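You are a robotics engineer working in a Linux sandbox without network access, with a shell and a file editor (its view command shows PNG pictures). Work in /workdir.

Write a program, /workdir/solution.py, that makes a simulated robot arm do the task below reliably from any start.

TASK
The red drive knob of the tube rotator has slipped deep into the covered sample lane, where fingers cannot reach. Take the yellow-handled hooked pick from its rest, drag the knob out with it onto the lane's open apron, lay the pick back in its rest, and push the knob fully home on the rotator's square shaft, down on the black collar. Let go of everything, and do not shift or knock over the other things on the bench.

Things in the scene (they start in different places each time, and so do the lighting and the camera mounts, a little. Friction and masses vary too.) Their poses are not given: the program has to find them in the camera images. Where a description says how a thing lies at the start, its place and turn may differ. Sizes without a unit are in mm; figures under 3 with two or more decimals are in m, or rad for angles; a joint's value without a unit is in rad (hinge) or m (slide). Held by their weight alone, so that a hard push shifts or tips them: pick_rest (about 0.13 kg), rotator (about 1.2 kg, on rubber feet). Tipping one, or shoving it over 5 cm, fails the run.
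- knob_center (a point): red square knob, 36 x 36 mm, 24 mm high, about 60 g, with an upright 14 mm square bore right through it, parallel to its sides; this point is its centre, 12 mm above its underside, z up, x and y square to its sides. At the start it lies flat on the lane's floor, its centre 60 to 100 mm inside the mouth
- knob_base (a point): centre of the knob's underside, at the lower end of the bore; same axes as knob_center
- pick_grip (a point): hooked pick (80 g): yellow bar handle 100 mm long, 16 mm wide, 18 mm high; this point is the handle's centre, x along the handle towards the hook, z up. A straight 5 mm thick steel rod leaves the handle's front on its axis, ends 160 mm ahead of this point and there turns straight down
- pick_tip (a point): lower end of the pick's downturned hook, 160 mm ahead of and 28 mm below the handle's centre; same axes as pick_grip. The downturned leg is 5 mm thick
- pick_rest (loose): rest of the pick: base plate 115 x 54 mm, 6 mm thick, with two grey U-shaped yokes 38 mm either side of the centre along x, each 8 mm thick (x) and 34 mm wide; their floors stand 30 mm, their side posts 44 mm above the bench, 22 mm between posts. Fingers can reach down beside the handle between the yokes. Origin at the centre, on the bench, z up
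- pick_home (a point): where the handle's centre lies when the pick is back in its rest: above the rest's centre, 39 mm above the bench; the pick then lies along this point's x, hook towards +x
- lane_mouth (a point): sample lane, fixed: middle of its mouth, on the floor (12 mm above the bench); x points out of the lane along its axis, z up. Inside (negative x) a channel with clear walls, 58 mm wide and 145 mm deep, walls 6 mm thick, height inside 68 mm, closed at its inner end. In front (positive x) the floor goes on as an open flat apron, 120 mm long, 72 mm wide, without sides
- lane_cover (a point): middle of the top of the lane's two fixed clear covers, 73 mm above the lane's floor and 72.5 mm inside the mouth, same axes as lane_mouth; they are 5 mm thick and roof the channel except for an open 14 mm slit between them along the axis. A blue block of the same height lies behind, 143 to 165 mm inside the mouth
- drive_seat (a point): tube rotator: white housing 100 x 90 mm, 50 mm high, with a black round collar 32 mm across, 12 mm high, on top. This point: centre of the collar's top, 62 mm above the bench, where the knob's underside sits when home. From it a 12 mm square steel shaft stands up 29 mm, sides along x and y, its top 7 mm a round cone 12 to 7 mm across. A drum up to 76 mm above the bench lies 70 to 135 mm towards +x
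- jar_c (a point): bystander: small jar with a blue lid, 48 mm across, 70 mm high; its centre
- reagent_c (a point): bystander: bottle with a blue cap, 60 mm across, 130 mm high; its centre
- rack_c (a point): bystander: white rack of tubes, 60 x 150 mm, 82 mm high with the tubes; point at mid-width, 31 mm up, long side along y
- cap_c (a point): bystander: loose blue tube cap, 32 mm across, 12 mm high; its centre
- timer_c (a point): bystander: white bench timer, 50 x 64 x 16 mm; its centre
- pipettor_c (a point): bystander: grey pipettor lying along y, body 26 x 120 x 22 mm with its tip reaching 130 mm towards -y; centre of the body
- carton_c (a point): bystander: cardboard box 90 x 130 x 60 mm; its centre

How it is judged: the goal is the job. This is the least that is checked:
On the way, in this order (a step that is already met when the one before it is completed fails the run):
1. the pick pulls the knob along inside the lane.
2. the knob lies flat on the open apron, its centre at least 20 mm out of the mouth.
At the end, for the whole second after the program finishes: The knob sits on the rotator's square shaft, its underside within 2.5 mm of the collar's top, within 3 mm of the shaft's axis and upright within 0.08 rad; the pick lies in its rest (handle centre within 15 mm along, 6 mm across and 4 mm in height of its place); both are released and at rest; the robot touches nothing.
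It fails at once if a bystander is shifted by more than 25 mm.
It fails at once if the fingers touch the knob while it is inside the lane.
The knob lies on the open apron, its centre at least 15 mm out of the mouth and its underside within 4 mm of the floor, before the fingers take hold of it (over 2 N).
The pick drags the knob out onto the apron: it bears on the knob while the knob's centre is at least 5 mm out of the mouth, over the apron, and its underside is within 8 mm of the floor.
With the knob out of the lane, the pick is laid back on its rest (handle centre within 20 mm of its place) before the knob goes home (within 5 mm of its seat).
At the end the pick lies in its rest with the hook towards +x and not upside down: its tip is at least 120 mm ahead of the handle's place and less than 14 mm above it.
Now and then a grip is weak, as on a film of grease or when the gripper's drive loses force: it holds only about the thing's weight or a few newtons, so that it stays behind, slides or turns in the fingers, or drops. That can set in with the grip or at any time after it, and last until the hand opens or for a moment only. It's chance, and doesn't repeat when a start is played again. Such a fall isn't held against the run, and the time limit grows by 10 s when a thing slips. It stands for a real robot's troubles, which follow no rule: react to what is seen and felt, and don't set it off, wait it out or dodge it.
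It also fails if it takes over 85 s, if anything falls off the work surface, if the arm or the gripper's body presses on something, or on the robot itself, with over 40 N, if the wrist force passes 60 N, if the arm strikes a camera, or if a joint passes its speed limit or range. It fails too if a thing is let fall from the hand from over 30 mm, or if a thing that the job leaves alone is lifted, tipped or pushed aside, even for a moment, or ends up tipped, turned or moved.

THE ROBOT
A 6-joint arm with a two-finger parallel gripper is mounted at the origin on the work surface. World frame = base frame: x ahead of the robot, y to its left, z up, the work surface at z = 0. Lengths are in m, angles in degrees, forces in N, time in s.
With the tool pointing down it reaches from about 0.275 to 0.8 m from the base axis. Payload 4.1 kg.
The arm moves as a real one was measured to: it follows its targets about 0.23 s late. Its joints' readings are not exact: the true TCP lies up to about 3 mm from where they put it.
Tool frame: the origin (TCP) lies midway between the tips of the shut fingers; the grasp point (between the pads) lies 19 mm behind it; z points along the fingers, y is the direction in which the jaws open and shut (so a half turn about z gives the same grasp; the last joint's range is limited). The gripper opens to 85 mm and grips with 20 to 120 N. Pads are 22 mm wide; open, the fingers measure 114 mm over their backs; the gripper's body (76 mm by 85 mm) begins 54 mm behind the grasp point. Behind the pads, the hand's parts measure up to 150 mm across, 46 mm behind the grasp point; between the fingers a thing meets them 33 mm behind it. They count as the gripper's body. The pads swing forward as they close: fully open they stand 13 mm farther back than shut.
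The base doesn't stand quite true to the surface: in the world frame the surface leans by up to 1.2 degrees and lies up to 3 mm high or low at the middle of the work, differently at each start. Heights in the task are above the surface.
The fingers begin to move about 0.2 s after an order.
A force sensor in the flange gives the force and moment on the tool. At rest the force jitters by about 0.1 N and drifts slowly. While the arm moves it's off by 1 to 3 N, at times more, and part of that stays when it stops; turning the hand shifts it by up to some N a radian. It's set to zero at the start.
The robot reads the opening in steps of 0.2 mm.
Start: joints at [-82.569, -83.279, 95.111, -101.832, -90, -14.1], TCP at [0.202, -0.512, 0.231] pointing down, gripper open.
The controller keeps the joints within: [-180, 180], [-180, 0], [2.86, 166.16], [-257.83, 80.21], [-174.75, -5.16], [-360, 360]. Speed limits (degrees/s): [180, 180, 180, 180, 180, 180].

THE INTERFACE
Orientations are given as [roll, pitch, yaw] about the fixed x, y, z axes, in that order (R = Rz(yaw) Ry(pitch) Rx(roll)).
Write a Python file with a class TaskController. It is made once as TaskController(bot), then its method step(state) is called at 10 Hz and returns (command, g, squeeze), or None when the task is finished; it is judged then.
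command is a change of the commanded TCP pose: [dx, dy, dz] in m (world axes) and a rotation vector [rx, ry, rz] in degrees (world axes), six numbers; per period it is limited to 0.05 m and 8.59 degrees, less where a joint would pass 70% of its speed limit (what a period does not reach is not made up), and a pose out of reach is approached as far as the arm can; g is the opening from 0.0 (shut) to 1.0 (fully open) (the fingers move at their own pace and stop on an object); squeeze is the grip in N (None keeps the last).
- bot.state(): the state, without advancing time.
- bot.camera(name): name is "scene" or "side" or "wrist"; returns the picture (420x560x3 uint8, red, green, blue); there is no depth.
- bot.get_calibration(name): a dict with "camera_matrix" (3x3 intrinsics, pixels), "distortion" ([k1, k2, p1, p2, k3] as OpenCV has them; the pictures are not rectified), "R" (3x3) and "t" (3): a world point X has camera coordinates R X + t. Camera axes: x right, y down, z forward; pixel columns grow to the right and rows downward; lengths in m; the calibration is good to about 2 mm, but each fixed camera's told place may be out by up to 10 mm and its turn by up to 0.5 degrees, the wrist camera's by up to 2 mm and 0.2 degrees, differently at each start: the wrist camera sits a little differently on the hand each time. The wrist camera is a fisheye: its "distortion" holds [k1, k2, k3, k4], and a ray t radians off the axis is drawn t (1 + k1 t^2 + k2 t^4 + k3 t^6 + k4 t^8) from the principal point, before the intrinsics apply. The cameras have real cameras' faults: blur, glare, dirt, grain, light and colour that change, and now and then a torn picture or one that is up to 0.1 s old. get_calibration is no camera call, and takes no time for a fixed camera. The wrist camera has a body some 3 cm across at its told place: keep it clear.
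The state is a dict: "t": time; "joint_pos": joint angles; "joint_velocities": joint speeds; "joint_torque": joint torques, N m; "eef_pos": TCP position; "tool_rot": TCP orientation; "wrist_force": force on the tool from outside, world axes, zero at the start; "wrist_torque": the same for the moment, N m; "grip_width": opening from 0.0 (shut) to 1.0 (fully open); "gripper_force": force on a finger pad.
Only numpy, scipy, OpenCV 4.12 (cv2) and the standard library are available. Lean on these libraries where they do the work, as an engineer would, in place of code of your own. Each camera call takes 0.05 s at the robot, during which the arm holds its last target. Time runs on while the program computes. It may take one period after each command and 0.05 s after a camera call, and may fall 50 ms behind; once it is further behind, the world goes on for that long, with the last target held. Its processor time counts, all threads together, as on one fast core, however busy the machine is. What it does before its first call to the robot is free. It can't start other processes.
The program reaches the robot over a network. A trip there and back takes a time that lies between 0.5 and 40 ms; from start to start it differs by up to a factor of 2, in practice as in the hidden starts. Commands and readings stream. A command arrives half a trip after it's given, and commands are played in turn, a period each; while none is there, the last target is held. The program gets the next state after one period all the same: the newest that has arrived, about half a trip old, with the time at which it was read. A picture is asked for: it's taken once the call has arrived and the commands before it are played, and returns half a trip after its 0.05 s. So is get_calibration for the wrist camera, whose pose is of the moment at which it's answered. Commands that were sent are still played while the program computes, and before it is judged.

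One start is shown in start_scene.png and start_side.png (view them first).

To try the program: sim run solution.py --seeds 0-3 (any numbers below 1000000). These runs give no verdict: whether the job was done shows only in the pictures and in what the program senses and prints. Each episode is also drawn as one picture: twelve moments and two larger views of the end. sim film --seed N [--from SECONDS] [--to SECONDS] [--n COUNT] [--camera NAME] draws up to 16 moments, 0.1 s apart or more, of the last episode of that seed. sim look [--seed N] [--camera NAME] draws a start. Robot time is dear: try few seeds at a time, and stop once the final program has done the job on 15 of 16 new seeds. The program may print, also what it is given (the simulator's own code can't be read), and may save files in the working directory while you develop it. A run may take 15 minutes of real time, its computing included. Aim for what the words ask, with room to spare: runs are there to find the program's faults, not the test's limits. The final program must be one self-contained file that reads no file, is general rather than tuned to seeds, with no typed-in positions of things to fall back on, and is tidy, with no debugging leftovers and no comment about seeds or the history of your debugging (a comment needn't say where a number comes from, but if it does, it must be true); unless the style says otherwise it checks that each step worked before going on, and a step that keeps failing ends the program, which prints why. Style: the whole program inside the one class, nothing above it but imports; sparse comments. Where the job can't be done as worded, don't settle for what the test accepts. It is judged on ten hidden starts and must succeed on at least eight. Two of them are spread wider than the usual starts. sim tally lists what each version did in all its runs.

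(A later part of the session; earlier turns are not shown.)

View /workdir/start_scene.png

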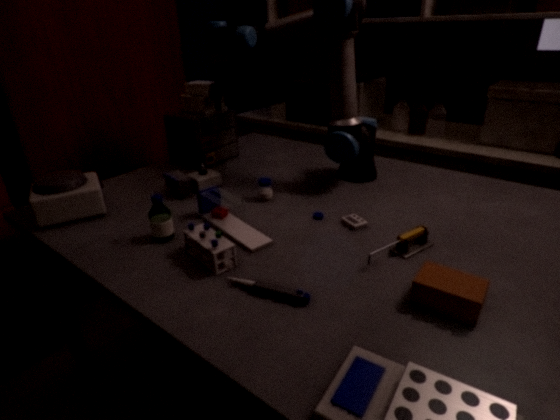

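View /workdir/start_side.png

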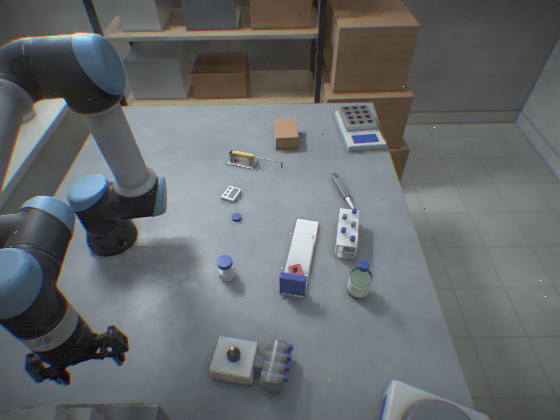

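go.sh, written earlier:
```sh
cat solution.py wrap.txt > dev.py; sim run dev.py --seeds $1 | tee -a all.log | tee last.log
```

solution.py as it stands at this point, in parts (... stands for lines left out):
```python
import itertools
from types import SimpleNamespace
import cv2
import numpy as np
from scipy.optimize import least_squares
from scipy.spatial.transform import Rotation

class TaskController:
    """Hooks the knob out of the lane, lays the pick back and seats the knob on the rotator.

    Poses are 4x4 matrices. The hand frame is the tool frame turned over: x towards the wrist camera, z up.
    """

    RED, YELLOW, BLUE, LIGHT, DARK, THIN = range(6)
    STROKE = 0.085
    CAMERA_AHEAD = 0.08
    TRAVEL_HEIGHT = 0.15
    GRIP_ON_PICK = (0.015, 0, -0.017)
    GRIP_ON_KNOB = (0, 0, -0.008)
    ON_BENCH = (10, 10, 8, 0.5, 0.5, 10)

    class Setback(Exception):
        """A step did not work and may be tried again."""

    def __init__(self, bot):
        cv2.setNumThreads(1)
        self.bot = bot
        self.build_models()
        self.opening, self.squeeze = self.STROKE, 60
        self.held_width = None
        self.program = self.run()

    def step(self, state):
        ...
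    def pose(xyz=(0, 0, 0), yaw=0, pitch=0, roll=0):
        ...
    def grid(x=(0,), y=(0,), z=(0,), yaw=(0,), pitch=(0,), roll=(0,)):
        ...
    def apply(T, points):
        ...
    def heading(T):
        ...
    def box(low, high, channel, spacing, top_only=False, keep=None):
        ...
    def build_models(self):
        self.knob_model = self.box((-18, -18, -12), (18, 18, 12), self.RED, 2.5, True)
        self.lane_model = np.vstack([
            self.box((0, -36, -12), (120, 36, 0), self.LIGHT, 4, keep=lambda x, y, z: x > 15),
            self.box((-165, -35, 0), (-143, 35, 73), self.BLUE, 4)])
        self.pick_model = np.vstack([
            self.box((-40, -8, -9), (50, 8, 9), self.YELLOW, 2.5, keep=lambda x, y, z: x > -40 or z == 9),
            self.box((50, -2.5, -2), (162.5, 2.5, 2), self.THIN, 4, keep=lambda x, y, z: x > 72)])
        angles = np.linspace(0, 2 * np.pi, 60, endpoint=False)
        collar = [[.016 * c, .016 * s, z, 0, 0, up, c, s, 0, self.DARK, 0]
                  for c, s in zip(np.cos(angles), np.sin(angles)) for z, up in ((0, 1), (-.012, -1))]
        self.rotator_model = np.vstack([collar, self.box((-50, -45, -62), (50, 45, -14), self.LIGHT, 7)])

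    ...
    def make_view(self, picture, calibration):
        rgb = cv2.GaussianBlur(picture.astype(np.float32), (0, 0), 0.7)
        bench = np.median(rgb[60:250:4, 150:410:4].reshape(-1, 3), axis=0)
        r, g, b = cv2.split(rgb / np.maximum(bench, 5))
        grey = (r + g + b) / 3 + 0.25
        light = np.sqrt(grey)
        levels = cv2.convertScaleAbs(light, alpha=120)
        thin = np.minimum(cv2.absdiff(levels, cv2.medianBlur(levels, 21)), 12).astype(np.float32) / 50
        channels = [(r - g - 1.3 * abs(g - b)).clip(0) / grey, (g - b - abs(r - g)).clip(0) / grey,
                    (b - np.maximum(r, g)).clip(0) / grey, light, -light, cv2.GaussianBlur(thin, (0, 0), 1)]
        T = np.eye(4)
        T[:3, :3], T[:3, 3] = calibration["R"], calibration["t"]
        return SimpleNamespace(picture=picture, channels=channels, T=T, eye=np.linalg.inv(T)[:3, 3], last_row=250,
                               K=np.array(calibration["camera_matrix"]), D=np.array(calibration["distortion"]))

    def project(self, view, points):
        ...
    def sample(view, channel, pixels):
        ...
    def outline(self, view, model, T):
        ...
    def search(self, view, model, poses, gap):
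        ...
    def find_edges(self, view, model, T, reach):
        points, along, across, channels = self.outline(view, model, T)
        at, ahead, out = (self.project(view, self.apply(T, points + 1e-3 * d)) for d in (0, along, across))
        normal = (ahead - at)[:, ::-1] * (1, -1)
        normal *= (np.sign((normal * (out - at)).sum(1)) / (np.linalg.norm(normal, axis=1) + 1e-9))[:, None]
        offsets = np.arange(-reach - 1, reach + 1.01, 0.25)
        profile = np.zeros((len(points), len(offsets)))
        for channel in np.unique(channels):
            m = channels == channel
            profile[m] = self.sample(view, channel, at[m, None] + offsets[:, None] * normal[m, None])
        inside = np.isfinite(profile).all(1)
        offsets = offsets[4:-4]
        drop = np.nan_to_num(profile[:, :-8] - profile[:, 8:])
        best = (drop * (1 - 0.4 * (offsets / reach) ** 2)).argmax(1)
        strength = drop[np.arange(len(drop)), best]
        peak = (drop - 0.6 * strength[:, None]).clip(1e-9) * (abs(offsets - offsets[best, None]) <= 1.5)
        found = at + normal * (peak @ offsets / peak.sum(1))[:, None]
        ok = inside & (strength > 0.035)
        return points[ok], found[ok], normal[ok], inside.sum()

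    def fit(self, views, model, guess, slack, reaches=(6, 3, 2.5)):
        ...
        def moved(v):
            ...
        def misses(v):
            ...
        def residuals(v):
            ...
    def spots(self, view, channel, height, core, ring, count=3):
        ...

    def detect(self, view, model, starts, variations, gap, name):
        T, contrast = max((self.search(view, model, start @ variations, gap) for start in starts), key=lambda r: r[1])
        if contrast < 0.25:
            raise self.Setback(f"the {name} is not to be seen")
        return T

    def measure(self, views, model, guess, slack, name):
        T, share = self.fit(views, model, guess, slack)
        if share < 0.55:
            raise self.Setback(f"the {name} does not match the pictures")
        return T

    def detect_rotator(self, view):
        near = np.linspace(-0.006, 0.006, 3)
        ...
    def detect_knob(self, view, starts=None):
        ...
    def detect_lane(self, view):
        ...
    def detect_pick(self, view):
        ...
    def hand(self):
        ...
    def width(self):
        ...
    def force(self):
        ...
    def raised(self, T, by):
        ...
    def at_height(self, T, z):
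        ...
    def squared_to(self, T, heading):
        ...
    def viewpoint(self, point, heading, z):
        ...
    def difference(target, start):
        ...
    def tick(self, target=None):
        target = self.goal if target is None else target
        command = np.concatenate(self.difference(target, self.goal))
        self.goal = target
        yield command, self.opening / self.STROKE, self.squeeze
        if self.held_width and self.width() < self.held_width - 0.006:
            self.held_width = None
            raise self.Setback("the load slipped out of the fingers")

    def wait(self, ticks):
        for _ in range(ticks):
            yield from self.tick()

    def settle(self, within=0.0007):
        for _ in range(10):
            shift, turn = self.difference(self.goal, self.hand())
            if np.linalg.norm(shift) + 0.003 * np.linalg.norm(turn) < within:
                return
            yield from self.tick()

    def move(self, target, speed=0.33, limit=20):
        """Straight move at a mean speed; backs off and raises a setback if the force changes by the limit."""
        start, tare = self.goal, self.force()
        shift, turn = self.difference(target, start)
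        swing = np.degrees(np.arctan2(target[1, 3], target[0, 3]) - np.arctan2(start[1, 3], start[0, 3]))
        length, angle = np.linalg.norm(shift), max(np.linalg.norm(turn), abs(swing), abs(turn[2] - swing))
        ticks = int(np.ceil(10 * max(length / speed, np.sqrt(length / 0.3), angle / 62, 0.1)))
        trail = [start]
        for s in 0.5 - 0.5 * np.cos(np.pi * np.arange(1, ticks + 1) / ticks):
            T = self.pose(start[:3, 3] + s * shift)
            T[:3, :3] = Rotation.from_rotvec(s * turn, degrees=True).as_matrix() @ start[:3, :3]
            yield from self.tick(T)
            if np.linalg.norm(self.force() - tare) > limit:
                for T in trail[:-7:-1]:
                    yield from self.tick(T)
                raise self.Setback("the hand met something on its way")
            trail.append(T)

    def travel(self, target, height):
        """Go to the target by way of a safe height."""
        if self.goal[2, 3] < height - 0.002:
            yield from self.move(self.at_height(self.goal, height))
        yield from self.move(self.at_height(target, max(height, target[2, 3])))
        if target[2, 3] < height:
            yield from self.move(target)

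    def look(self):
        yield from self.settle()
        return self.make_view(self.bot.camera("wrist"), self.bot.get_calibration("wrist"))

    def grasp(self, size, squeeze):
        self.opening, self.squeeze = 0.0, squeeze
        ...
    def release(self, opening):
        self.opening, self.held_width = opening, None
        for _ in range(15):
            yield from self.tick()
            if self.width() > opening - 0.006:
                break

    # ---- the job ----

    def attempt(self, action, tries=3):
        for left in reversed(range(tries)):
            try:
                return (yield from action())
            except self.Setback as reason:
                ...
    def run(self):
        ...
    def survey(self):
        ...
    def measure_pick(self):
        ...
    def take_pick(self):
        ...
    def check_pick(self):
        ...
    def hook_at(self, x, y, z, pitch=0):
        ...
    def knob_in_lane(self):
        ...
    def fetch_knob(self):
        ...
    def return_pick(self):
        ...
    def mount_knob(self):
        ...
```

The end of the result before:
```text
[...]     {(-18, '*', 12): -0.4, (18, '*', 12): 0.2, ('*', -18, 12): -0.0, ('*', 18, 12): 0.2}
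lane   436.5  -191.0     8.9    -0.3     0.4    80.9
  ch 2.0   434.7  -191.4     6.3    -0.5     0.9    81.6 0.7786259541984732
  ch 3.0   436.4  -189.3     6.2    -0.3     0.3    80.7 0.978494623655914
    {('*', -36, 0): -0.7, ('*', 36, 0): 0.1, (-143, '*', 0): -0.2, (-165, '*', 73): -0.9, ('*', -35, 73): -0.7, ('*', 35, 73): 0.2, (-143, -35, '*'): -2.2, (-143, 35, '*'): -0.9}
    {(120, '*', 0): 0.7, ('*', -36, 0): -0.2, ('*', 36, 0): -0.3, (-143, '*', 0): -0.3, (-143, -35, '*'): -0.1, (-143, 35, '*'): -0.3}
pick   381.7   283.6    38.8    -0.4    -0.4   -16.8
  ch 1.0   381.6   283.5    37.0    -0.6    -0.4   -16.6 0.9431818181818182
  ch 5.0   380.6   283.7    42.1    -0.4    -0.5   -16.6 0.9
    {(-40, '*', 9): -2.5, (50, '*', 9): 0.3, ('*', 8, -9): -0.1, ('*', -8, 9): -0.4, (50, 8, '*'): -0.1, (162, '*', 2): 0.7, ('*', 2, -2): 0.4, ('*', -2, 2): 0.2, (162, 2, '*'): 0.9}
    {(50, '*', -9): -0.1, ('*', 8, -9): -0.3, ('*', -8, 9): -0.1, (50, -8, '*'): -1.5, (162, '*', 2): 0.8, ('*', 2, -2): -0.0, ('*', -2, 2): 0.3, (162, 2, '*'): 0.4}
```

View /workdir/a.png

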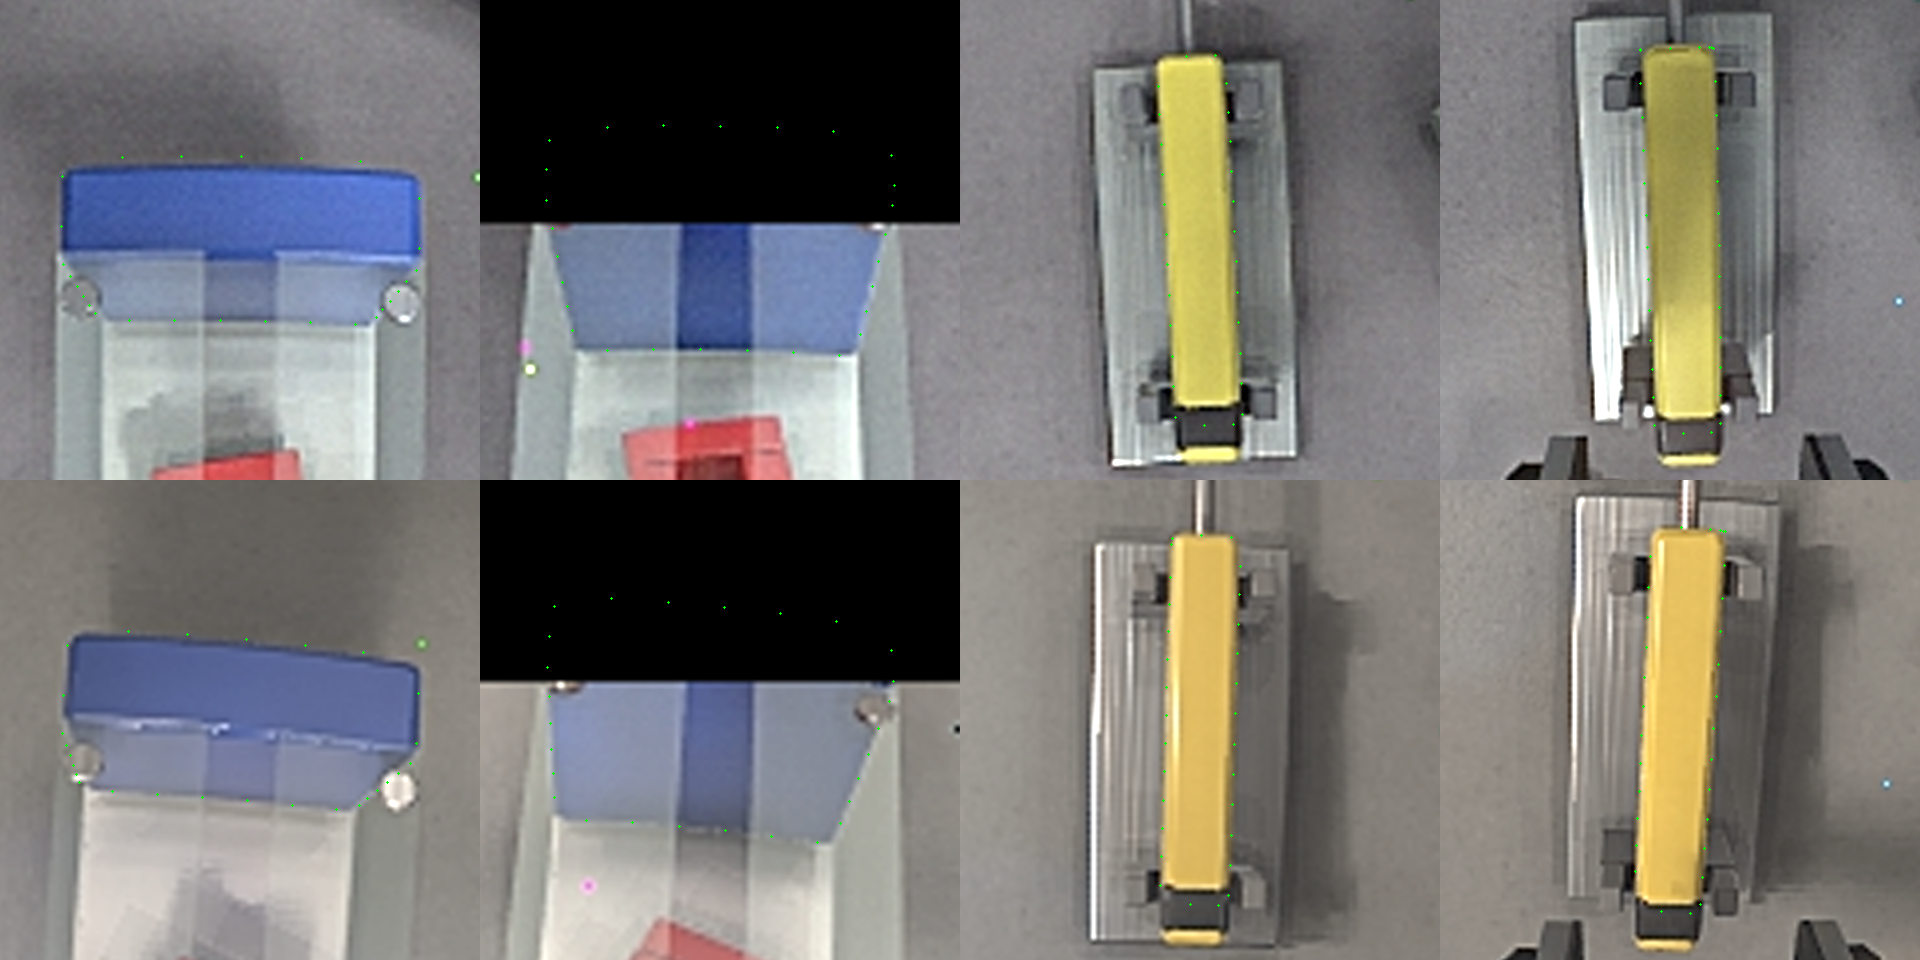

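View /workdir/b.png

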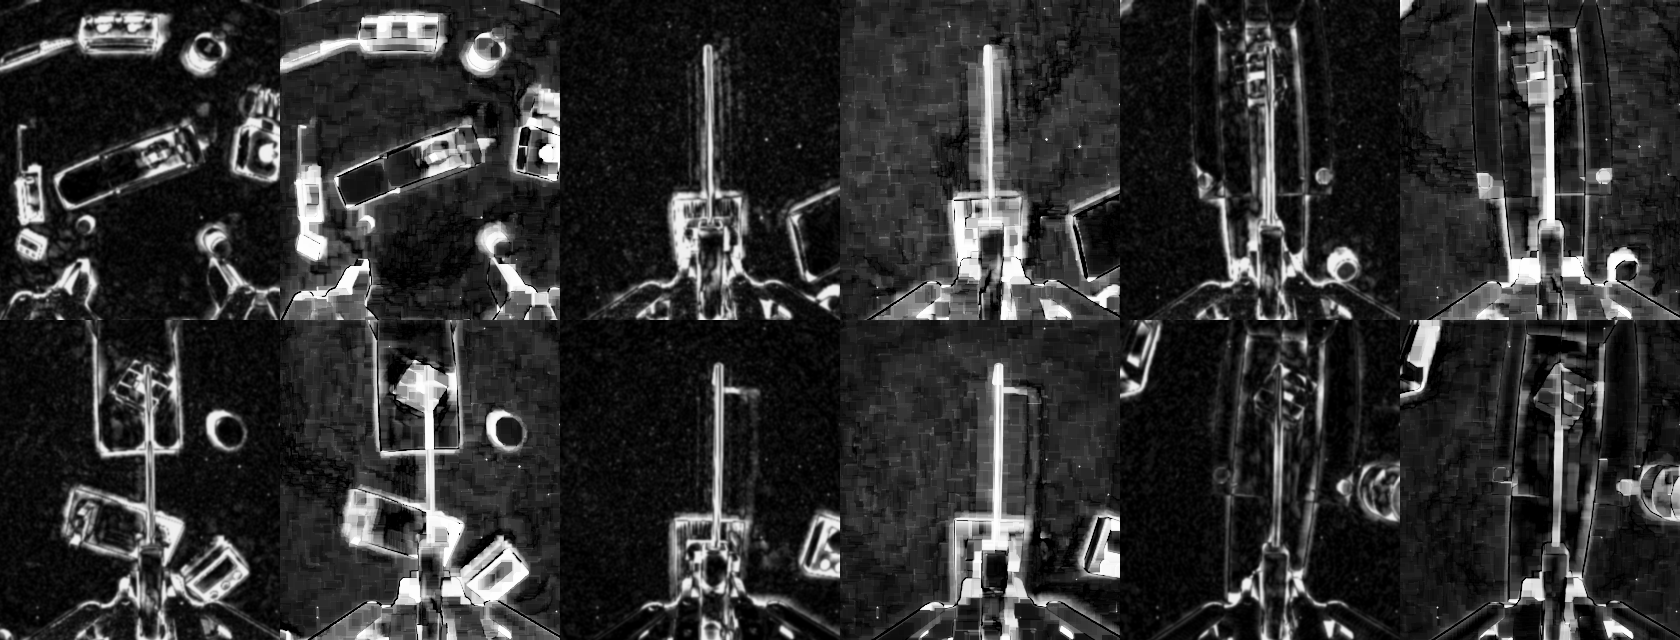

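```bash
cd /workdir; python3 - <<'E'
s=open('solution.py').read()
def rep(a,b):
    global s
    assert s.count(a)==1,a
    s=s.replace(a,b)
def between(a,b,new):
    global s
    i=s.index(a);j=s.index(b,i) if b else len(s)
    s=s[:i]+new+s[j:]
rep("RED, YELLOW, BLUE, LIGHT, DARK, THIN = range(6)","RED, YELLOW, BLUE, LIGHT, DARK, THIN, EITHER = range(7)")
rep("GRIP_ON_KNOB = (0, 0, -0.008)","GRIP_ON_KNOB = (0, 0, -0.007)\n    TIP = (0.16, 0, -0.028)")
between("            self.box((-165, -35","        angles =",'''            self.box((-164, -34.5, 0), (-143, 34.5, 72), self.BLUE, 5, keep=lambda x, y, z: z in (0, 72))])
        self.pick_model = np.vstack([
            self.box((-35.5, -7.8, -8), (50, 7.8, 8.5), self.YELLOW, 2.5, keep=lambda x, y, z: x > -35 or z == 8.5),
            self.box((50, -2.3, -1), (162.3, 2.3, 1), self.THIN, 4, keep=lambda x, y, z: x > 72)])
        ends = np.isin(self.pick_model[:, 0].round(4), (0.05, 0.1623)) & (self.pick_model[:, 5] != 0)
        repeats = np.where(self.pick_model[:, 9] == self.THIN, 10, 3)
        self.held_pick_model = np.repeat(self.pick_model, np.where(ends, repeats, 1), axis=0)
        self.leg_model = self.box((157.7, -1, -30), (162.3, 1, -7), self.THIN, 2)
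        self.rest_model = self.box((-57.5, -27, -39), (57.5, 27, -33), self.EITHER, 4, True, lambda x, y, z: abs(y) > 11)
''')
between("        levels = cv2","        channels = [",'''        probe = np.ones((11, 11), np.uint8)
        thin = cv2.morphologyEx(light, cv2.MORPH_CLOSE, probe) - cv2.morphologyEx(light, cv2.MORPH_OPEN, probe)
''')
rep("cv2.GaussianBlur(thin, (0, 0), 1)]","0.3 * np.tanh(thin / 0.1), 2 * light]")
rep('''        best = (drop *''','''        drop[channels == self.EITHER] = abs(drop[channels == self.EITHER])
        best = (drop *''')
rep("angle / 62","angle / 53")
rep('''                return
            yield from self.tick()

    def move''','''                return
            yield from self.tick()
        self.goal = self.hand()

    def move''')
between("    def look(self","    def grasp",'''    def look(self, between_fingers=False):
        yield from self.settle()
        view = self.make_view(self.bot.camera("wrist"), self.bot.get_calibration("wrist"))
        if between_fingers:
            view.last_row = 315
        return view

''')
rep("        self.held_width = None\n        self.program","        self.held_width = None\n        self.pick_known = self.knob_known = self.slipped = False\n        self.program")
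between("    # ---- the job",None,'''    def grip_is_weak(self):
        return self.state["gripper_force"] < 0.4 * self.squeeze

    def creep_down(self, lowest, speed, limit, tare):
        """Descend, giving way sideways, until the upward force reaches the limit; tells whether it did."""
        while self.goal[2, 3] > lowest:
            force = self.force() - tare
            if force[2] > limit:
                return True
            sideways = np.linalg.norm(force[:2]) + 1e-9
            give = force[:2] / sideways * np.clip((sideways - 1.0) * 1.5e-4, 0, 3e-4)
            pace = speed / (1 + max(0, np.linalg.norm(force) - 1.5) / 6)
            yield from self.tick(self.pose((*give, -pace / 10)) @ self.goal)
        return False

    # ---- the job ----

    def run(self):
        self.goal = self.hand()
        self.outlooks = itertools.cycle([(0.52, -0.05), (0.56, -0.18), (0.48, 0.1)])
        yield from self.attempt(self.survey)
        yield from self.attempt(self.fetch_knob)
        yield from self.attempt(self.return_pick)
        yield from self.attempt(self.mount_knob)
        print(f"Done after {self.state['t']:.1f} s")

    def attempt(self, action, tries=4):
        for left in reversed(range(tries)):
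            try:
                return (yield from action())
            except self.Setback as reason:
                if not left:
                    raise
                print(f"{self.state['t']:.1f} s: {reason}; trying again")

    def overview(self):
        yield from self.travel(self.viewpoint(next(self.outlooks), 0, 0.3), self.TRAVEL_HEIGHT)
        return (yield from self.look())

    def survey(self):
        view = yield from self.overview()
        self.knob, self.pick, self.seat = self.detect_knob(view), self.detect_pick(view), self.detect_rotator(view)
        self.lane = self.detect_lane(view)
        self.opening = self.STROKE
        views = []
        for along in (-0.07, 0.04):
            point = self.apply(self.lane, (along, 0, 0))
            yield from self.move(self.viewpoint(point, self.heading(self.lane) + 180, self.TRAVEL_HEIGHT))
            views.append((yield from self.look(between_fingers=True)))
        self.knob = self.measure(views, self.knob_model, self.detect_knob(views[0]), self.ON_BENCH, "knob")
        self.lane = self.measure(views, self.lane_model, self.detect_lane(views[1]), self.ON_BENCH, "lane")
        self.knob_known = True
        views = yield from self.find_pick()
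        self.home = self.pick
        self.rest = self.fit(views, self.rest_model, self.home, (3, 2, 0.5, 0.1, 0.1, 2), (4, 2.5))[0]

    # ---- the pick ----

    def find_pick(self, tilt=0.5):
        self.opening = 0.04
        views = []
        for along, above in ((-0.01, 0.11), (0.05, 0.06)):
            point = self.apply(self.pick, (along, 0, 0))
            z = max(point[2] + above, 0.115 if tilt > 1 else 0)
            yield from self.move(self.viewpoint(point, self.heading(self.pick), z))
            views.append((yield from self.look()))
            if len(views) == 1:
                self.pick = self.detect_pick(views[0])
            self.pick = self.measure(views, self.pick_model, self.pick, (10, 10, 10, 0.5, tilt, 10), "pick")
        self.pick_known = True
        return views

    def recover_pick(self):
        """Finds the pick wherever it has come to lie, and follows the rest if that was shifted."""
        self.opening = 0.04
        yield from self.travel(self.viewpoint(self.goal[:3, 3], self.heading(self.goal), 0.2), self.TRAVEL_HEIGHT)
        try:
            self.pick = self.detect_pick((yield from self.look()))
        except self.Setback:
            self.pick = self.detect_pick((yield from self.overview()))
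        self.follow_rest((yield from self.find_pick(tilt=5)))

    def follow_rest(self, views):
        rest, share = self.fit(views, self.rest_model, self.rest, (5, 5, 0.3, 0.1, 0.1, 5))
        moved = rest @ np.linalg.inv(self.rest) @ self.home
        shift, turn = self.difference(moved, self.home)
        overhead = np.linalg.norm((views[-1].eye - rest[:3, 3])[:2]) < 0.12
        if overhead and share > 0.7 and np.linalg.norm(shift) + 0.0007 * abs(turn[2]) > 0.0025:
            self.rest, self.home = rest, moved

    def pick_is_home(self):
        offset = np.linalg.inv(self.home) @ self.pick
        return (abs(offset[:3, 3]) < (0.01, 0.0045, 0.005)).all() and abs(self.heading(offset)) < 6

    def take_pick(self):
        from_rest = self.pick_is_home()
        x, y, z = self.GRIP_ON_PICK
        if from_rest:
            x -= max(0, (np.linalg.inv(self.home) @ self.pick)[0, 3])
        grip = self.pose(self.apply(self.pick, (x, y, z if from_rest else -0.006)), self.heading(self.pick))
        self.pick_known = self.slipped = False
        yield from self.move(self.at_height(grip, grip[2, 3] + 0.04 if from_rest else self.goal[2, 3]))
        if from_rest:
            yield from self.move(grip, 0.06, 12)
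        else:
            yield from self.move(self.raised(grip, 0.008), 0.08, 12)
            yield from self.settle(0.002)
            if (yield from self.creep_down(grip[2, 3] - 0.008, 0.012, 4, self.force())):
                yield from self.move(self.raised(self.hand(), 0.003), limit=40)
        yield from self.settle(0.003)
        yield from self.grasp(0.016, 90)
        self.pick_in_hand = np.linalg.inv(self.hand()) @ self.pick
        self.pick_roll = 0
        yield from self.move(self.raised(self.goal, 0.012))
        view = yield from self.check_pick()
        if self.slipped and from_rest:
            raise self.Setback("the grip on the pick is not firm")
        self.slipped = False
        held = self.fit([view], self.pick_model, self.hand() @ self.pick_in_hand, (0.1, 3, 0.1, 0.1, 0.05, 2))[0]
        self.pick_in_hand = np.linalg.inv(self.hand()) @ held
        if not from_rest:
            yield from self.find_hook_side()

    def check_pick(self):
        """Looks whether the pick has moved in the fingers and, if so, where it is now."""
        view = yield from self.look(between_fingers=True)
        hand, model = self.hand(), self.held_pick_model
        pivot = self.pose((0, 0, self.pick_in_hand[2, 3]))
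        slips = self.grid(np.linspace(-0.009, 0.015, 9), z=(-0.01, -0.005, 0), pitch=np.arange(-21, 31, 1.5))
        expected = self.search(view, model[::2], (hand @ self.pick_in_hand)[None], 0.002)[1]
        T, best = self.search(view, model[::2], hand @ pivot @ slips @ np.linalg.inv(pivot) @ self.pick_in_hand, 0.002)
        if best > expected + 0.06:
            self.pick_in_hand = np.linalg.inv(hand) @ self.fit([view], model, T, (3, 0.5, 2, 0.1, 3, 0.3), (3, 2.5))[0]
            self.slipped = True
        self.slipped |= self.grip_is_weak()
        return view

    def find_hook_side(self):
        """A pick that was taken up from the bench may have lain on its side."""
        yield from self.leave_lane()
        yield from self.move(self.at_height(self.goal, 0.115))
        view = yield from self.look()
        held = self.hand() @ self.pick_in_hand
        contrast = {roll: self.search(view, self.leg_model, held @ self.grid(
            np.linspace(-0.008, 0.008, 11), roll=(roll,)), 0.002)[1] for roll in (-90, 90)}
        roll = max(contrast, key=contrast.get)
        self.pick_roll = roll if contrast[roll] > 0.25 else 0

    def lay_pick(self):
        yield from self.leave_lane()

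        def laid():
            # A pick held on its side is let go rolled most of the way back; its hook turns it upright.
            return self.home @ self.pose(roll=-0.62 * self.pick_roll) @ np.linalg.inv(self.pick_in_hand)

        shift, turn = self.difference(laid(), self.goal)
        hover = self.raised(laid(), 0.03)
        nearby = np.linalg.norm(shift[:2]) < 0.03 and abs(turn[2]) < 15
        yield from self.travel(hover, hover[2, 3] if nearby else 0.115)
        if not self.pick_roll:
            self.follow_rest([(yield from self.check_pick())])
        yield from self.move(self.raised(laid(), 0.024 if self.slipped or self.pick_roll else 0.018))
        yield from self.settle(0.003)
        touched = yield from self.creep_down(laid()[2, 3] - 0.004, 0.016, 2.5, self.force())
        if touched:
            yield from self.tick(self.hand())
        if self.hand()[2, 3] - laid()[2, 3] > 0.009 and not (self.slipped or self.pick_roll):
            raise self.Setback("the pick does not go down into its rest")
        yield from self.release(0.034)
        self.pick = self.home
        yield from self.move(self.goal @ self.pose((0, 0, 0.04)))
        yield from self.move(self.viewpoint(self.apply(self.home, (0.06, 0, 0)), self.heading(self.home), 0.1))
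        view = yield from self.look(between_fingers=True)
        self.pick = self.measure([view], self.pick_model, self.home, (5, 3, 0.5, 0.1, 0.3, 4), "pick")
        if not self.pick_is_home():
            raise self.Setback("the pick does not lie in its rest")
        self.pick_known = True

    def return_pick(self):
        if not self.held_width:
            if not self.pick_known:
                yield from self.recover_pick()
            if self.pick_is_home():
                return
            yield from self.take_pick()
        yield from self.lay_pick()

    # ---- the lane ----

    def in_lane(self, point):
        return self.apply(np.linalg.inv(self.lane), point)

    def hook_at(self, x, y, z, pitch=0):
        """The hand pose that puts the hook's tip at a point of the lane, the pick pointing inwards."""
        return self.lane @ self.pose((x, y, z), 180, pitch) @ np.linalg.inv(self.pick_in_hand @ self.pose(self.TIP))

    def leave_lane(self):
        x, y, z = self.in_lane(self.apply(self.goal @ self.pick_in_hand, self.TIP))
        if -0.145 < x < 0.015 and abs(y) < 0.03 and z < 0.045:
            yield from self.move(self.hook_at(x - 0.002, y, 0.031), 0.03, 15)
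            yield from self.settle(0.002)
            yield from self.move(self.hook_at(0.03, y, 0.031), 0.1, 15)
            yield from self.settle(0.01)

    def spot_knob(self, view):
        starts = [self.lane @ self.pose((x, 0, 0.012)) for x in np.arange(-0.12, 0.12, 0.02)]
        self.knob = self.detect_knob(view, starts)
        self.knob = self.measure([view], self.knob_model, self.knob, (5, 5, 0.3, 0.1, 0.1, 10), "knob")
        self.knob_known = True

    def knob_is_out(self):
        return self.knob_known and self.in_lane(self.knob[:3, 3])[0] > 0.055

    def fetch_knob(self):
        if self.held_width:
            yield from self.check_pick()
            yield from self.lay_pick()
        if not self.pick_known:
            yield from self.recover_pick()
        yield from self.take_pick()
        if self.pick_roll:
            yield from self.lay_pick()
            yield from self.take_pick()
            yield from self.find_hook_side()
            if self.pick_roll:
                raise self.Setback("the pick still lies on its side")

        x, y, _ = self.in_lane(self.knob[:3, 3])
        yield from self.travel(self.hook_at(max(0.025, x + 0.04), y, 0.034), 0.115)
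        view = yield from self.check_pick()
        if self.slipped:
            raise self.Setback("the pick has slipped in the fingers")
        if not self.knob_known:
            self.spot_knob(view)
        if not self.knob_is_out():
            yield from self.drag_knob()

    def drag_knob(self):
        x, y, _ = self.in_lane(self.knob[:3, 3])
        self.knob_known = False
        yield from self.move(self.hook_at(x, y, 0.031), 0.09, 7)
        self.spot_knob((yield from self.look()))
        x, y, _ = self.in_lane(self.knob[:3, 3])
        self.knob_known = False
        yield from self.move(self.hook_at(x, y, 0.031), 0.05, 7)
        # The hook is dipped by pitching the pick, which keeps the hand above whatever stands beyond the apron.
        yield from self.move(self.hook_at(x + 0.001, y, 0.011, 6), 0.008, 6)
        yield from self.settle(0.002)
        yield from self.move(self.hook_at(0.082, 0, 0.011, 11), 0.075, 10)
        yield from self.settle(0.002)
        yield from self.move(self.hook_at(0.079, 0, 0.011, 11))
        yield from self.move(self.hook_at(0.076, 0, 0.04, 5), 0.03, 10)
        yield from self.move(self.hook_at(0.05, 0, 0.095, 3))
        self.spot_knob((yield from self.look()))
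        if not self.knob_is_out():
            raise self.Setback("the knob did not follow the hook")

    # ---- the knob ----

    def find_knob(self):
        """Measures the knob from straight above, searching the bench for it if it was lost."""
        self.opening = 0.058
        inwards = self.heading(self.lane) + 180
        views, slack = [], (10, 10, 0.5, 0.1, 0.1, 10)
        if not self.knob_known:
            yield from self.travel(self.viewpoint(self.goal[:3, 3], inwards, 0.22), self.TRAVEL_HEIGHT)
            views.append((yield from self.look()))
            yield from self.move(self.goal @ self.pose((-0.08, 0, 0)))
            views.append((yield from self.look()))
            self.knob, slack = self.detect_knob(views[0], [self.triangulate_knob(views)]), self.ON_BENCH
        self.knob_known = False
        self.knob = self.squared_to(self.knob, inwards)
        z = max(self.knob[2, 3] + 0.09, self.TRAVEL_HEIGHT if views else 0)
        yield from self.travel(self.viewpoint(self.knob[:3, 3], self.heading(self.knob), z), 0.1)
        views.append((yield from self.look()))
        guess = self.detect_knob(views[-1], [self.knob])
        self.knob = self.measure(views, self.knob_model, guess, slack, "knob", 0.7)

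    def triangulate_knob(self, views):
        """The point where the two views' rays to a red spot pass closest."""
        crossings = []
        for spots in itertools.product(*(self.spots(view, self.RED, 0.04, 0.018, 0.038) for view in views)):
            a, b = (spot[:3, 3] - view.eye for spot, view in zip(spots, views))
            (s, _), miss = np.linalg.lstsq(np.c_[a, -b], views[1].eye - views[0].eye, rcond=None)[:2]
            T = self.pose(views[0].eye + s * a - (0, 0, 0.006))
            if -0.01 < T[2, 3] < 0.13 and miss.sum() < 0.01 ** 2:
                crossings.append(T)
        if not crossings:
            raise self.Setback("the knob is not to be seen")
        return min(crossings, key=lambda T: np.linalg.norm((T[:3, 3] - views[0].eye)[:2]))

    def take_knob(self):
        grip = self.pose(self.apply(self.knob, self.GRIP_ON_KNOB), self.heading(self.knob))
        yield from self.travel(self.raised(grip, 0.03), self.goal[2, 3])
        yield from self.move(grip, 0.05, 12)
        yield from self.settle(0.003)
        yield from self.grasp(0.036, 70)
        self.knob_in_hand = np.linalg.inv(self.hand()) @ self.knob

    def check_knob(self, view):
        hand = self.hand()
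        slides = self.grid((-0.002, 0, 0.002), z=np.linspace(-0.018, 0.009, 10))
        T = self.search(view, self.knob_model, hand @ self.knob_in_hand @ slides, 0.002)[0]
        guess = self.at_height(hand @ self.knob_in_hand, T[2, 3])
        T = self.measure([view], self.knob_model, guess, (0.5, 3, 4, 0.1, 1, 2), "knob in the hand")
        self.knob_in_hand = np.linalg.inv(hand) @ T

    def mount_knob(self):
        if not self.held_width:
            yield from self.find_knob()
            yield from self.take_knob()
        heading = self.heading(self.squared_to(self.seat, self.heading(self.goal)))
        yield from self.travel(self.viewpoint(self.seat[:3, 3], heading, self.TRAVEL_HEIGHT), self.TRAVEL_HEIGHT)
        above = yield from self.look()
        self.seat = self.measure([above], self.rotator_model, self.detect_rotator(above), self.ON_BENCH, "rotator")
        yield from self.move(self.pose(self.seat[:3, 3], heading) @ self.pose((-0.025, 0, 0.06)))
        close = yield from self.look()
        self.seat = self.measure([above, close], self.rotator_model, self.seat, self.ON_BENCH, "rotator")
        close.last_row = 315
        self.check_knob(close)
        seated = self.pose(self.seat[:3, 3] + (0, 0, 0.012), self.heading(self.squared_to(self.seat, heading)))
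        yield from self.push_home(seated @ self.pose(-self.knob_in_hand[:3, 3]))

        yield from self.release(0.058)
        yield from self.move(self.raised(self.goal, 0.05))
        view = yield from self.look(between_fingers=True)
        self.knob = self.measure([view], self.knob_model, seated, (0.7, 1, 5, 0.1, 0.1, 5), "knob on the shaft")
        if np.linalg.norm(self.knob[:3, 3] - seated[:3, 3]) > 0.005:
            raise self.Setback("the knob is not down on the collar")

    def push_home(self, home):
        yield from self.move(self.raised(home, 0.036))
        yield from self.settle()
        tare = self.force()
        for nudge in ((1, 0), (-2, 0), (1, 1), (0, -2), (0, 1)):
            touched = yield from self.creep_down(home[2, 3] + 0.016, 0.008, 5, tare)
            if not touched:
                break
            yield from self.move(self.hand() @ self.pose((0.0012 * nudge[0], 0.0012 * nudge[1], 0.003)), limit=40)
            yield from self.wait(3)
        else:
            raise self.Setback("the knob does not go onto the shaft")
        yield from self.creep_down(home[2, 3] + 0.004, 0.015, 12, tare)
        yield from self.creep_down(home[2, 3] - 0.008, 0.007, 12, tare)
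        yield from self.tick(self.raised(self.goal, 0.0008))
''')
rep('''slack, name):
        T, share = self.fit(views, model, guess, slack)
        if share < 0.55:''','''slack, name, least=0.55):
        T, share = self.fit(views, model, guess, slack)
        if share < least:''')
open('solution.py','w').write(s)
w=open('wrap.txt').read()
w=w.replace("get('name','?')","get('name',{'take_pick':'pick hand','check_pick':'SLIP hand'}.get(sys._getframe(1).f_code.co_name,'rest'))")
w=w.replace("    def step(","""    def search(s,v,m,p,g):
        r=super().search(v,m,p,g); n=sys._getframe(1).f_code.co_name
        if n=='check_pick':
            if len(p)==1: s._e=r[1]
            else: print('%5.1f v%-2d check %.2f -> %.2f'%(s.state['t'],v.i,s._e,r[1]))
        if m is s.leg_model: print('   leg %.2f'%r[1])
        return r
    def creep_down(s,lo,sp,lim,tare):
        g=s.goal; r=yield from super().creep_down(lo,sp,lim,tare)
        print('%5.1f creep'%s.state['t'],r,'above lowest %.1f'%((s.hand()[2,3]-lo)*1e3),'gave',((s.goal-g)[:2,3]*1e3).round(1),'F',(s.force()-tare).round(1)); return r
    def step(""")
open('wrap.txt','w').write(w)
open('go.sh','w').write('cat solution.py wrap.txt $2 > dev.py; sim run dev.py --seeds $1 | tee -a all.log | tee last.log\n')
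open('touch.txt','w').write('''
class TaskController(TaskController):
    def drag_knob(s):
        g=s.goal
        yield from s.move(s.hook_at(.025,0,.008,5)); yield from s.wait(6)
        m=s.state['wrist_torque']
        while np.linalg.norm(s.state['wrist_torque']-m)<.09: yield from s.tick(s.raised(s.goal,-.0004))
        print('TOUCH tip z',s.in_lane(s.apply(s.hand()@s.pick_in_hand,s.TIP))[2]*1e3)
        yield from s.move(g)
        yield from super().drag_knob()
''')
E
sh go.sh 1-4 touch.txt
```

```text
seed 1: ran (36.7 s, 0.25 s of it while the program computed)
  peaks (forces smoothed over 0.04 s; joint_speed as a share of its limit): {'wrist_N': 6.24, 'joint_speed': 0.44}
  printed:
    id 6020078838
      6.1 v2  knob                511.6   -71.1    23.4     0.0    -0.0    29.5 1.00
      6.1 v2  lane                480.2    11.1    15.7     0.1     0.8   110.5 0.99
      8.0 v3  pick                428.2   206.7    43.9     0.2     0.1    -0.7 0.98
      9.2 v4  pick                428.4   206.3    43.0     0.3     0.3    -0.7 0.97
      9.2 v4  rest                429.6   206.9    42.4     0.3     0.3    -1.1 0.60
     11.9 v5  check 0.43 -> 0.58
     11.9 v5  SLIP hand           -18.3     1.1     9.9     0.3     7.5     0.2 0.70
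    11.9 s: the grip on the pick is not firm; trying again
     11.9 v6  check 0.63 -> 0.73
     11.9 v6  SLIP hand           -16.9     1.1     7.6     0.2    -4.8     0.6 0.84
     13.0 v7  check 0.73 -> 0.76
     13.0 v7  rest                429.8   206.9    42.3     0.3     0.3    -1.2 0.50
     15.2 creep False above lowest 2.8 gave [-0.  0.] F [-0.2  0.4 -0.8]
     17.1 v8  pick                429.3   207.2    43.1     0.3     0.2    -0.9 0.95
     19.6 v9  check 0.51 -> 0.60
     19.6 v9  SLIP hand           -18.4     1.0    10.3     0.3     8.3     0.0 0.65
    19.6 s: the grip on the pick is not firm; trying again
     19.6 v10 check 0.64 -> 0.73
     19.6 v10 SLIP hand           -15.9     1.0     4.5     0.2    -6.6     0.5 0.85
     20.9 v11 check 0.74 -> 0.77
     20.9 v11 rest                429.6   207.2    42.4     0.3     0.3    -0.7 0.43
     23.1 creep False above lowest 2.7 gave [0. 0.] F [-0.  -0.   0.5]
     24.9 v12 pick                430.5   207.4    43.1     0.3     0.2    -1.1 0.90
     27.5 v13 check 0.46 -> 0.60
     27.5 v13 SLIP hand           -18.0     1.1    11.1     0.3    13.2    -0.0 0.75
    27.5 s: the grip on the pick is not firm; trying again
     27.5 v14 check 0.62 -> 0.75
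     27.5 v14 SLIP hand           -14.4     1.0     5.8     0.2    -5.5     0.5 0.84
     28.8 v15 check 0.74 -> 0.77
     28.8 v15 rest                430.0   207.4    42.4     0.3     0.3    -0.8 0.50
     31.1 creep False above lowest 2.8 gave [0. 0.] F [ 0.  -0.3  0.2]
     32.8 v16 pick                429.6   207.3    43.1     0.3     0.2    -0.9 0.96
     35.3 v17 check 0.46 -> 0.61
     35.3 v17 SLIP hand           -17.6     1.1    11.3     0.3    14.0     0.0 0.68
    Giving up: the grip on the pick is not firm
seed 2: ran (49.12 s, 0.26 s of it while the program computed)
  peaks (forces smoothed over 0.04 s; joint_speed as a share of its limit): {'wrist_N': 53.21, 'joint_speed': 0.38}
  printed:
    id 6019863662
      6.5 v2  knob                422.7  -265.7    17.5    -0.0     0.0   -32.1 0.98
      6.5 v2  lane                436.4  -190.2    10.1    -0.1     0.5    80.8 1.00
      8.7 v3  pick                380.8   284.5    43.3    -0.0    -0.1   -16.8 0.95
      9.9 v4  pick                381.0   284.2    42.0    -0.4    -0.2   -16.9 0.96
      9.9 v4  rest                381.7   284.7    41.6    -0.4    -0.2   -16.5 0.94
     12.5 v5  check 0.61 -> 0.65
     12.5 v5  pick hand           -15.2     0.4    16.7    -0.4    -0.2    -0.2 0.78
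     15.8 v6  check 0.67 -> 0.70
    TOUCH tip z -1.4096507621501972
     21.2 v7  knob                423.2  -264.8    22.7    -0.3     0.5    56.3 0.77
     26.3 v8  knob                448.4  -118.3    21.3    -0.4     0.3    38.9 0.84
     29.0 v9  check 0.56 -> 0.61
     29.0 v9  rest                382.0   284.4    41.5    -0.4    -0.2   -16.5 0.71
     30.9 creep False above lowest 3.8 gave [-0. -0.] F [-3.9 -1.7 21.8]
     32.7 v10 pick                382.9   284.8    42.1    -0.4    -0.3   -16.8 0.96
     35.6 v11 knob                448.8  -118.7    21.1     0.4    -0.3  -141.0 1.00
     40.4 v12 rotator             596.1  -361.0    53.3     0.2    -0.1   -10.3 0.99
     41.5 v13 rotator             596.1  -360.7    54.1     0.8    -0.2   -10.4 0.86
     41.5 v13 knob in the hand     -0.0     0.0     6.7     0.4     0.2    -0.2 1.00
     45.0 creep False above lowest 1.0 gave [0. 0.] F [-0.6  0.  -0.4]
     45.9 creep False above lowest 2.5 gave [0. 0.] F [-0.5 -0.1 -0.8]
     46.2 creep True above lowest 11.4 gave [-0.1  0. ] F [-2.5  1.2 14.8]
     47.8 v14 knob on the shaft   596.5  -360.4    68.4     0.0     0.0  -100.6 1.00
    Done after 47.8 s
seed 3: ran (49.32 s, 0.25 s of it while the program computed)
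  peaks (forces smoothed over 0.04 s; joint_speed as a share of its limit): {'wrist_N': 53.84, 'joint_speed': 0.44}
  printed:
    id 6019865417
      6.2 v2  knob                459.7   -92.8    19.8     0.0     0.0    -5.6 0.98
      6.2 v2  lane                446.8     3.0    10.9    -0.4     0.8    97.4 0.99
      8.4 v3  pick                424.5   251.8    42.1     0.1    -0.1    -1.9 0.96
      9.6 v4  pick                424.8   251.4    41.1     0.2    -0.5    -1.8 0.98
      9.6 v4  rest                425.7   250.3    40.8     0.2    -0.5    -1.0 0.58
     12.2 v5  check 0.69 -> 0.71
     12.2 v5  pick hand           -15.3     0.6    16.5     0.2    -0.4    -0.0 0.73
     15.5 v6  check 0.68 -> 0.71
    TOUCH tip z -0.9975074804932146
     21.0 v7  knob                459.5   -91.7    24.0    -0.5     0.7    84.7 0.84
     26.3 v8  knob                437.3    75.3    21.8    -0.8     0.4    57.7 0.88
     29.0 v9  check 0.70 -> 0.72
     29.0 v9  rest                426.6   250.3    40.8     0.2    -0.5    -3.1 0.56
     30.9 creep False above lowest 3.7 gave [0. 0.] F [-4.9 -0.9 23.4]
     32.8 v10 pick                427.5   252.1    41.0     0.2    -0.5    -1.6 0.98
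     35.5 v11 knob                436.5    74.6    21.7     0.8    -0.4  -122.4 1.00
     40.6 v12 rotator             552.2  -349.7    56.1     0.3    -0.3    -6.3 0.96
     41.7 v13 rotator             552.0  -349.4    56.9     0.6    -0.7    -6.4 0.85
     41.7 v13 knob in the hand     -0.1     0.3     6.2     0.7    -0.0    -0.0 1.00
     45.2 creep False above lowest 1.0 gave [-0.1 -0.1] F [ 0.1 -1.   0. ]
     46.0 creep False above lowest 2.6 gave [ 0. -0.] F [ 0.  -0.8  0.4]
     46.4 creep True above lowest 11.2 gave [-0.2  0.1] F [-5.4  3.5 18.5]
     47.9 v14 knob on the shaft   551.9  -348.8    71.2     0.0    -0.0   -95.9 1.00
    Done after 47.9 s
seed 4: ran (63.81 s, 0.21 s of it while the program computed)
  peaks (forces smoothed over 0.04 s; joint_speed as a share of its limit): {'wrist_N': 42.35, 'joint_speed': 0.46}
  printed:
    id 6020067395
      6.7 v2  knob                540.3   -44.1    25.7     0.0     0.0   -21.6 0.98
      6.7 v2  lane                551.7    30.9    15.5     0.1     1.0    80.7 0.93
      9.1 v3  pick                455.3   325.2    43.2    -0.3    -0.0    -3.3 0.90
     10.3 v4  pick                455.7   324.6    42.2    -0.6     0.0    -3.0 0.83
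     10.3 v4  rest                457.0   324.9    41.5    -0.6     0.0    -3.3 0.96
     12.9 v5  check 0.55 -> 0.60
     12.9 v5  pick hand           -15.2     0.3    16.7    -0.6     0.1     0.2 0.61
     16.5 v6  check 0.66 -> 0.73
     16.5 v6  SLIP hand           -19.8    -0.5     6.6    -0.7    -8.6     0.7 0.92
    16.5 s: the pick has slipped in the fingers; trying again
     16.5 v7  check 0.76 -> 0.77
     20.0 v8  check 0.64 -> 0.65
     20.0 v8  rest                457.0   324.8    41.4    -0.6     0.0    -4.7 0.68
     22.1 creep True above lowest 6.1 gave [-0.1  0. ] F [-0.9  0.4  2.8]
     24.0 v9  pick                459.8   325.5    42.2    -0.6    -0.0    -3.3 0.92
     26.6 v10 check 0.60 -> 0.63
     26.6 v10 pick hand           -11.2     0.3    16.6    -0.6     0.0     0.1 0.60
     30.1 v11 check 0.72 -> 0.76
    TOUCH tip z 0.23544213492170118
     35.2 v12 knob                540.4   -43.7    28.7    -0.1     1.0    68.8 0.84
     40.1 v13 knob                564.0   101.6    26.2    -0.5     0.8    45.0 0.82
     43.1 v14 check 0.64 -> 0.66
     43.1 v14 rest                457.1   325.0    41.4    -0.6     0.0    -4.3 0.74
     45.0 creep False above lowest 3.8 gave [ 0. -0.] F [-3.3 -1.1 17.9]
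     46.8 v15 pick                457.6   325.7    42.2    -0.6     0.0    -3.4 0.82
     49.8 v16 knob                563.1   101.3    26.0     0.5    -0.8  -135.6 1.00
     54.9 v17 rotator             520.9  -272.0    63.2    -0.1     0.2     4.3 0.96
     56.0 v18 rotator             521.3  -271.8    63.9    -0.2     0.0     4.4 0.87
     56.0 v18 knob in the hand     -0.3     0.2     6.1     0.5    -2.3     0.2 1.00
     59.5 creep False above lowest 1.0 gave [-0.1  0.1] F [-0.   1.   0.8]
     60.3 creep False above lowest 2.6 gave [-0.   0.1] F [-0.6  1.   1. ]
     60.9 creep True above lowest 9.8 gave [-0.4  0.4] F [-2.7  2.4 17. ]
     62.4 v19 knob on the shaft   522.2  -271.5    76.4     0.0    -0.0  -175.9 1.00
    Done after 62.4 s
seed 1 drawn, picture: /workdir/pics/film_12_1.png
seed 2 drawn, picture: /workdir/pics/film_12_2.png
seed 3 drawn, picture: /workdir/pics/film_12_3.png
seed 4 drawn, picture: /workdir/pics/film_12_4.png
4 run
```

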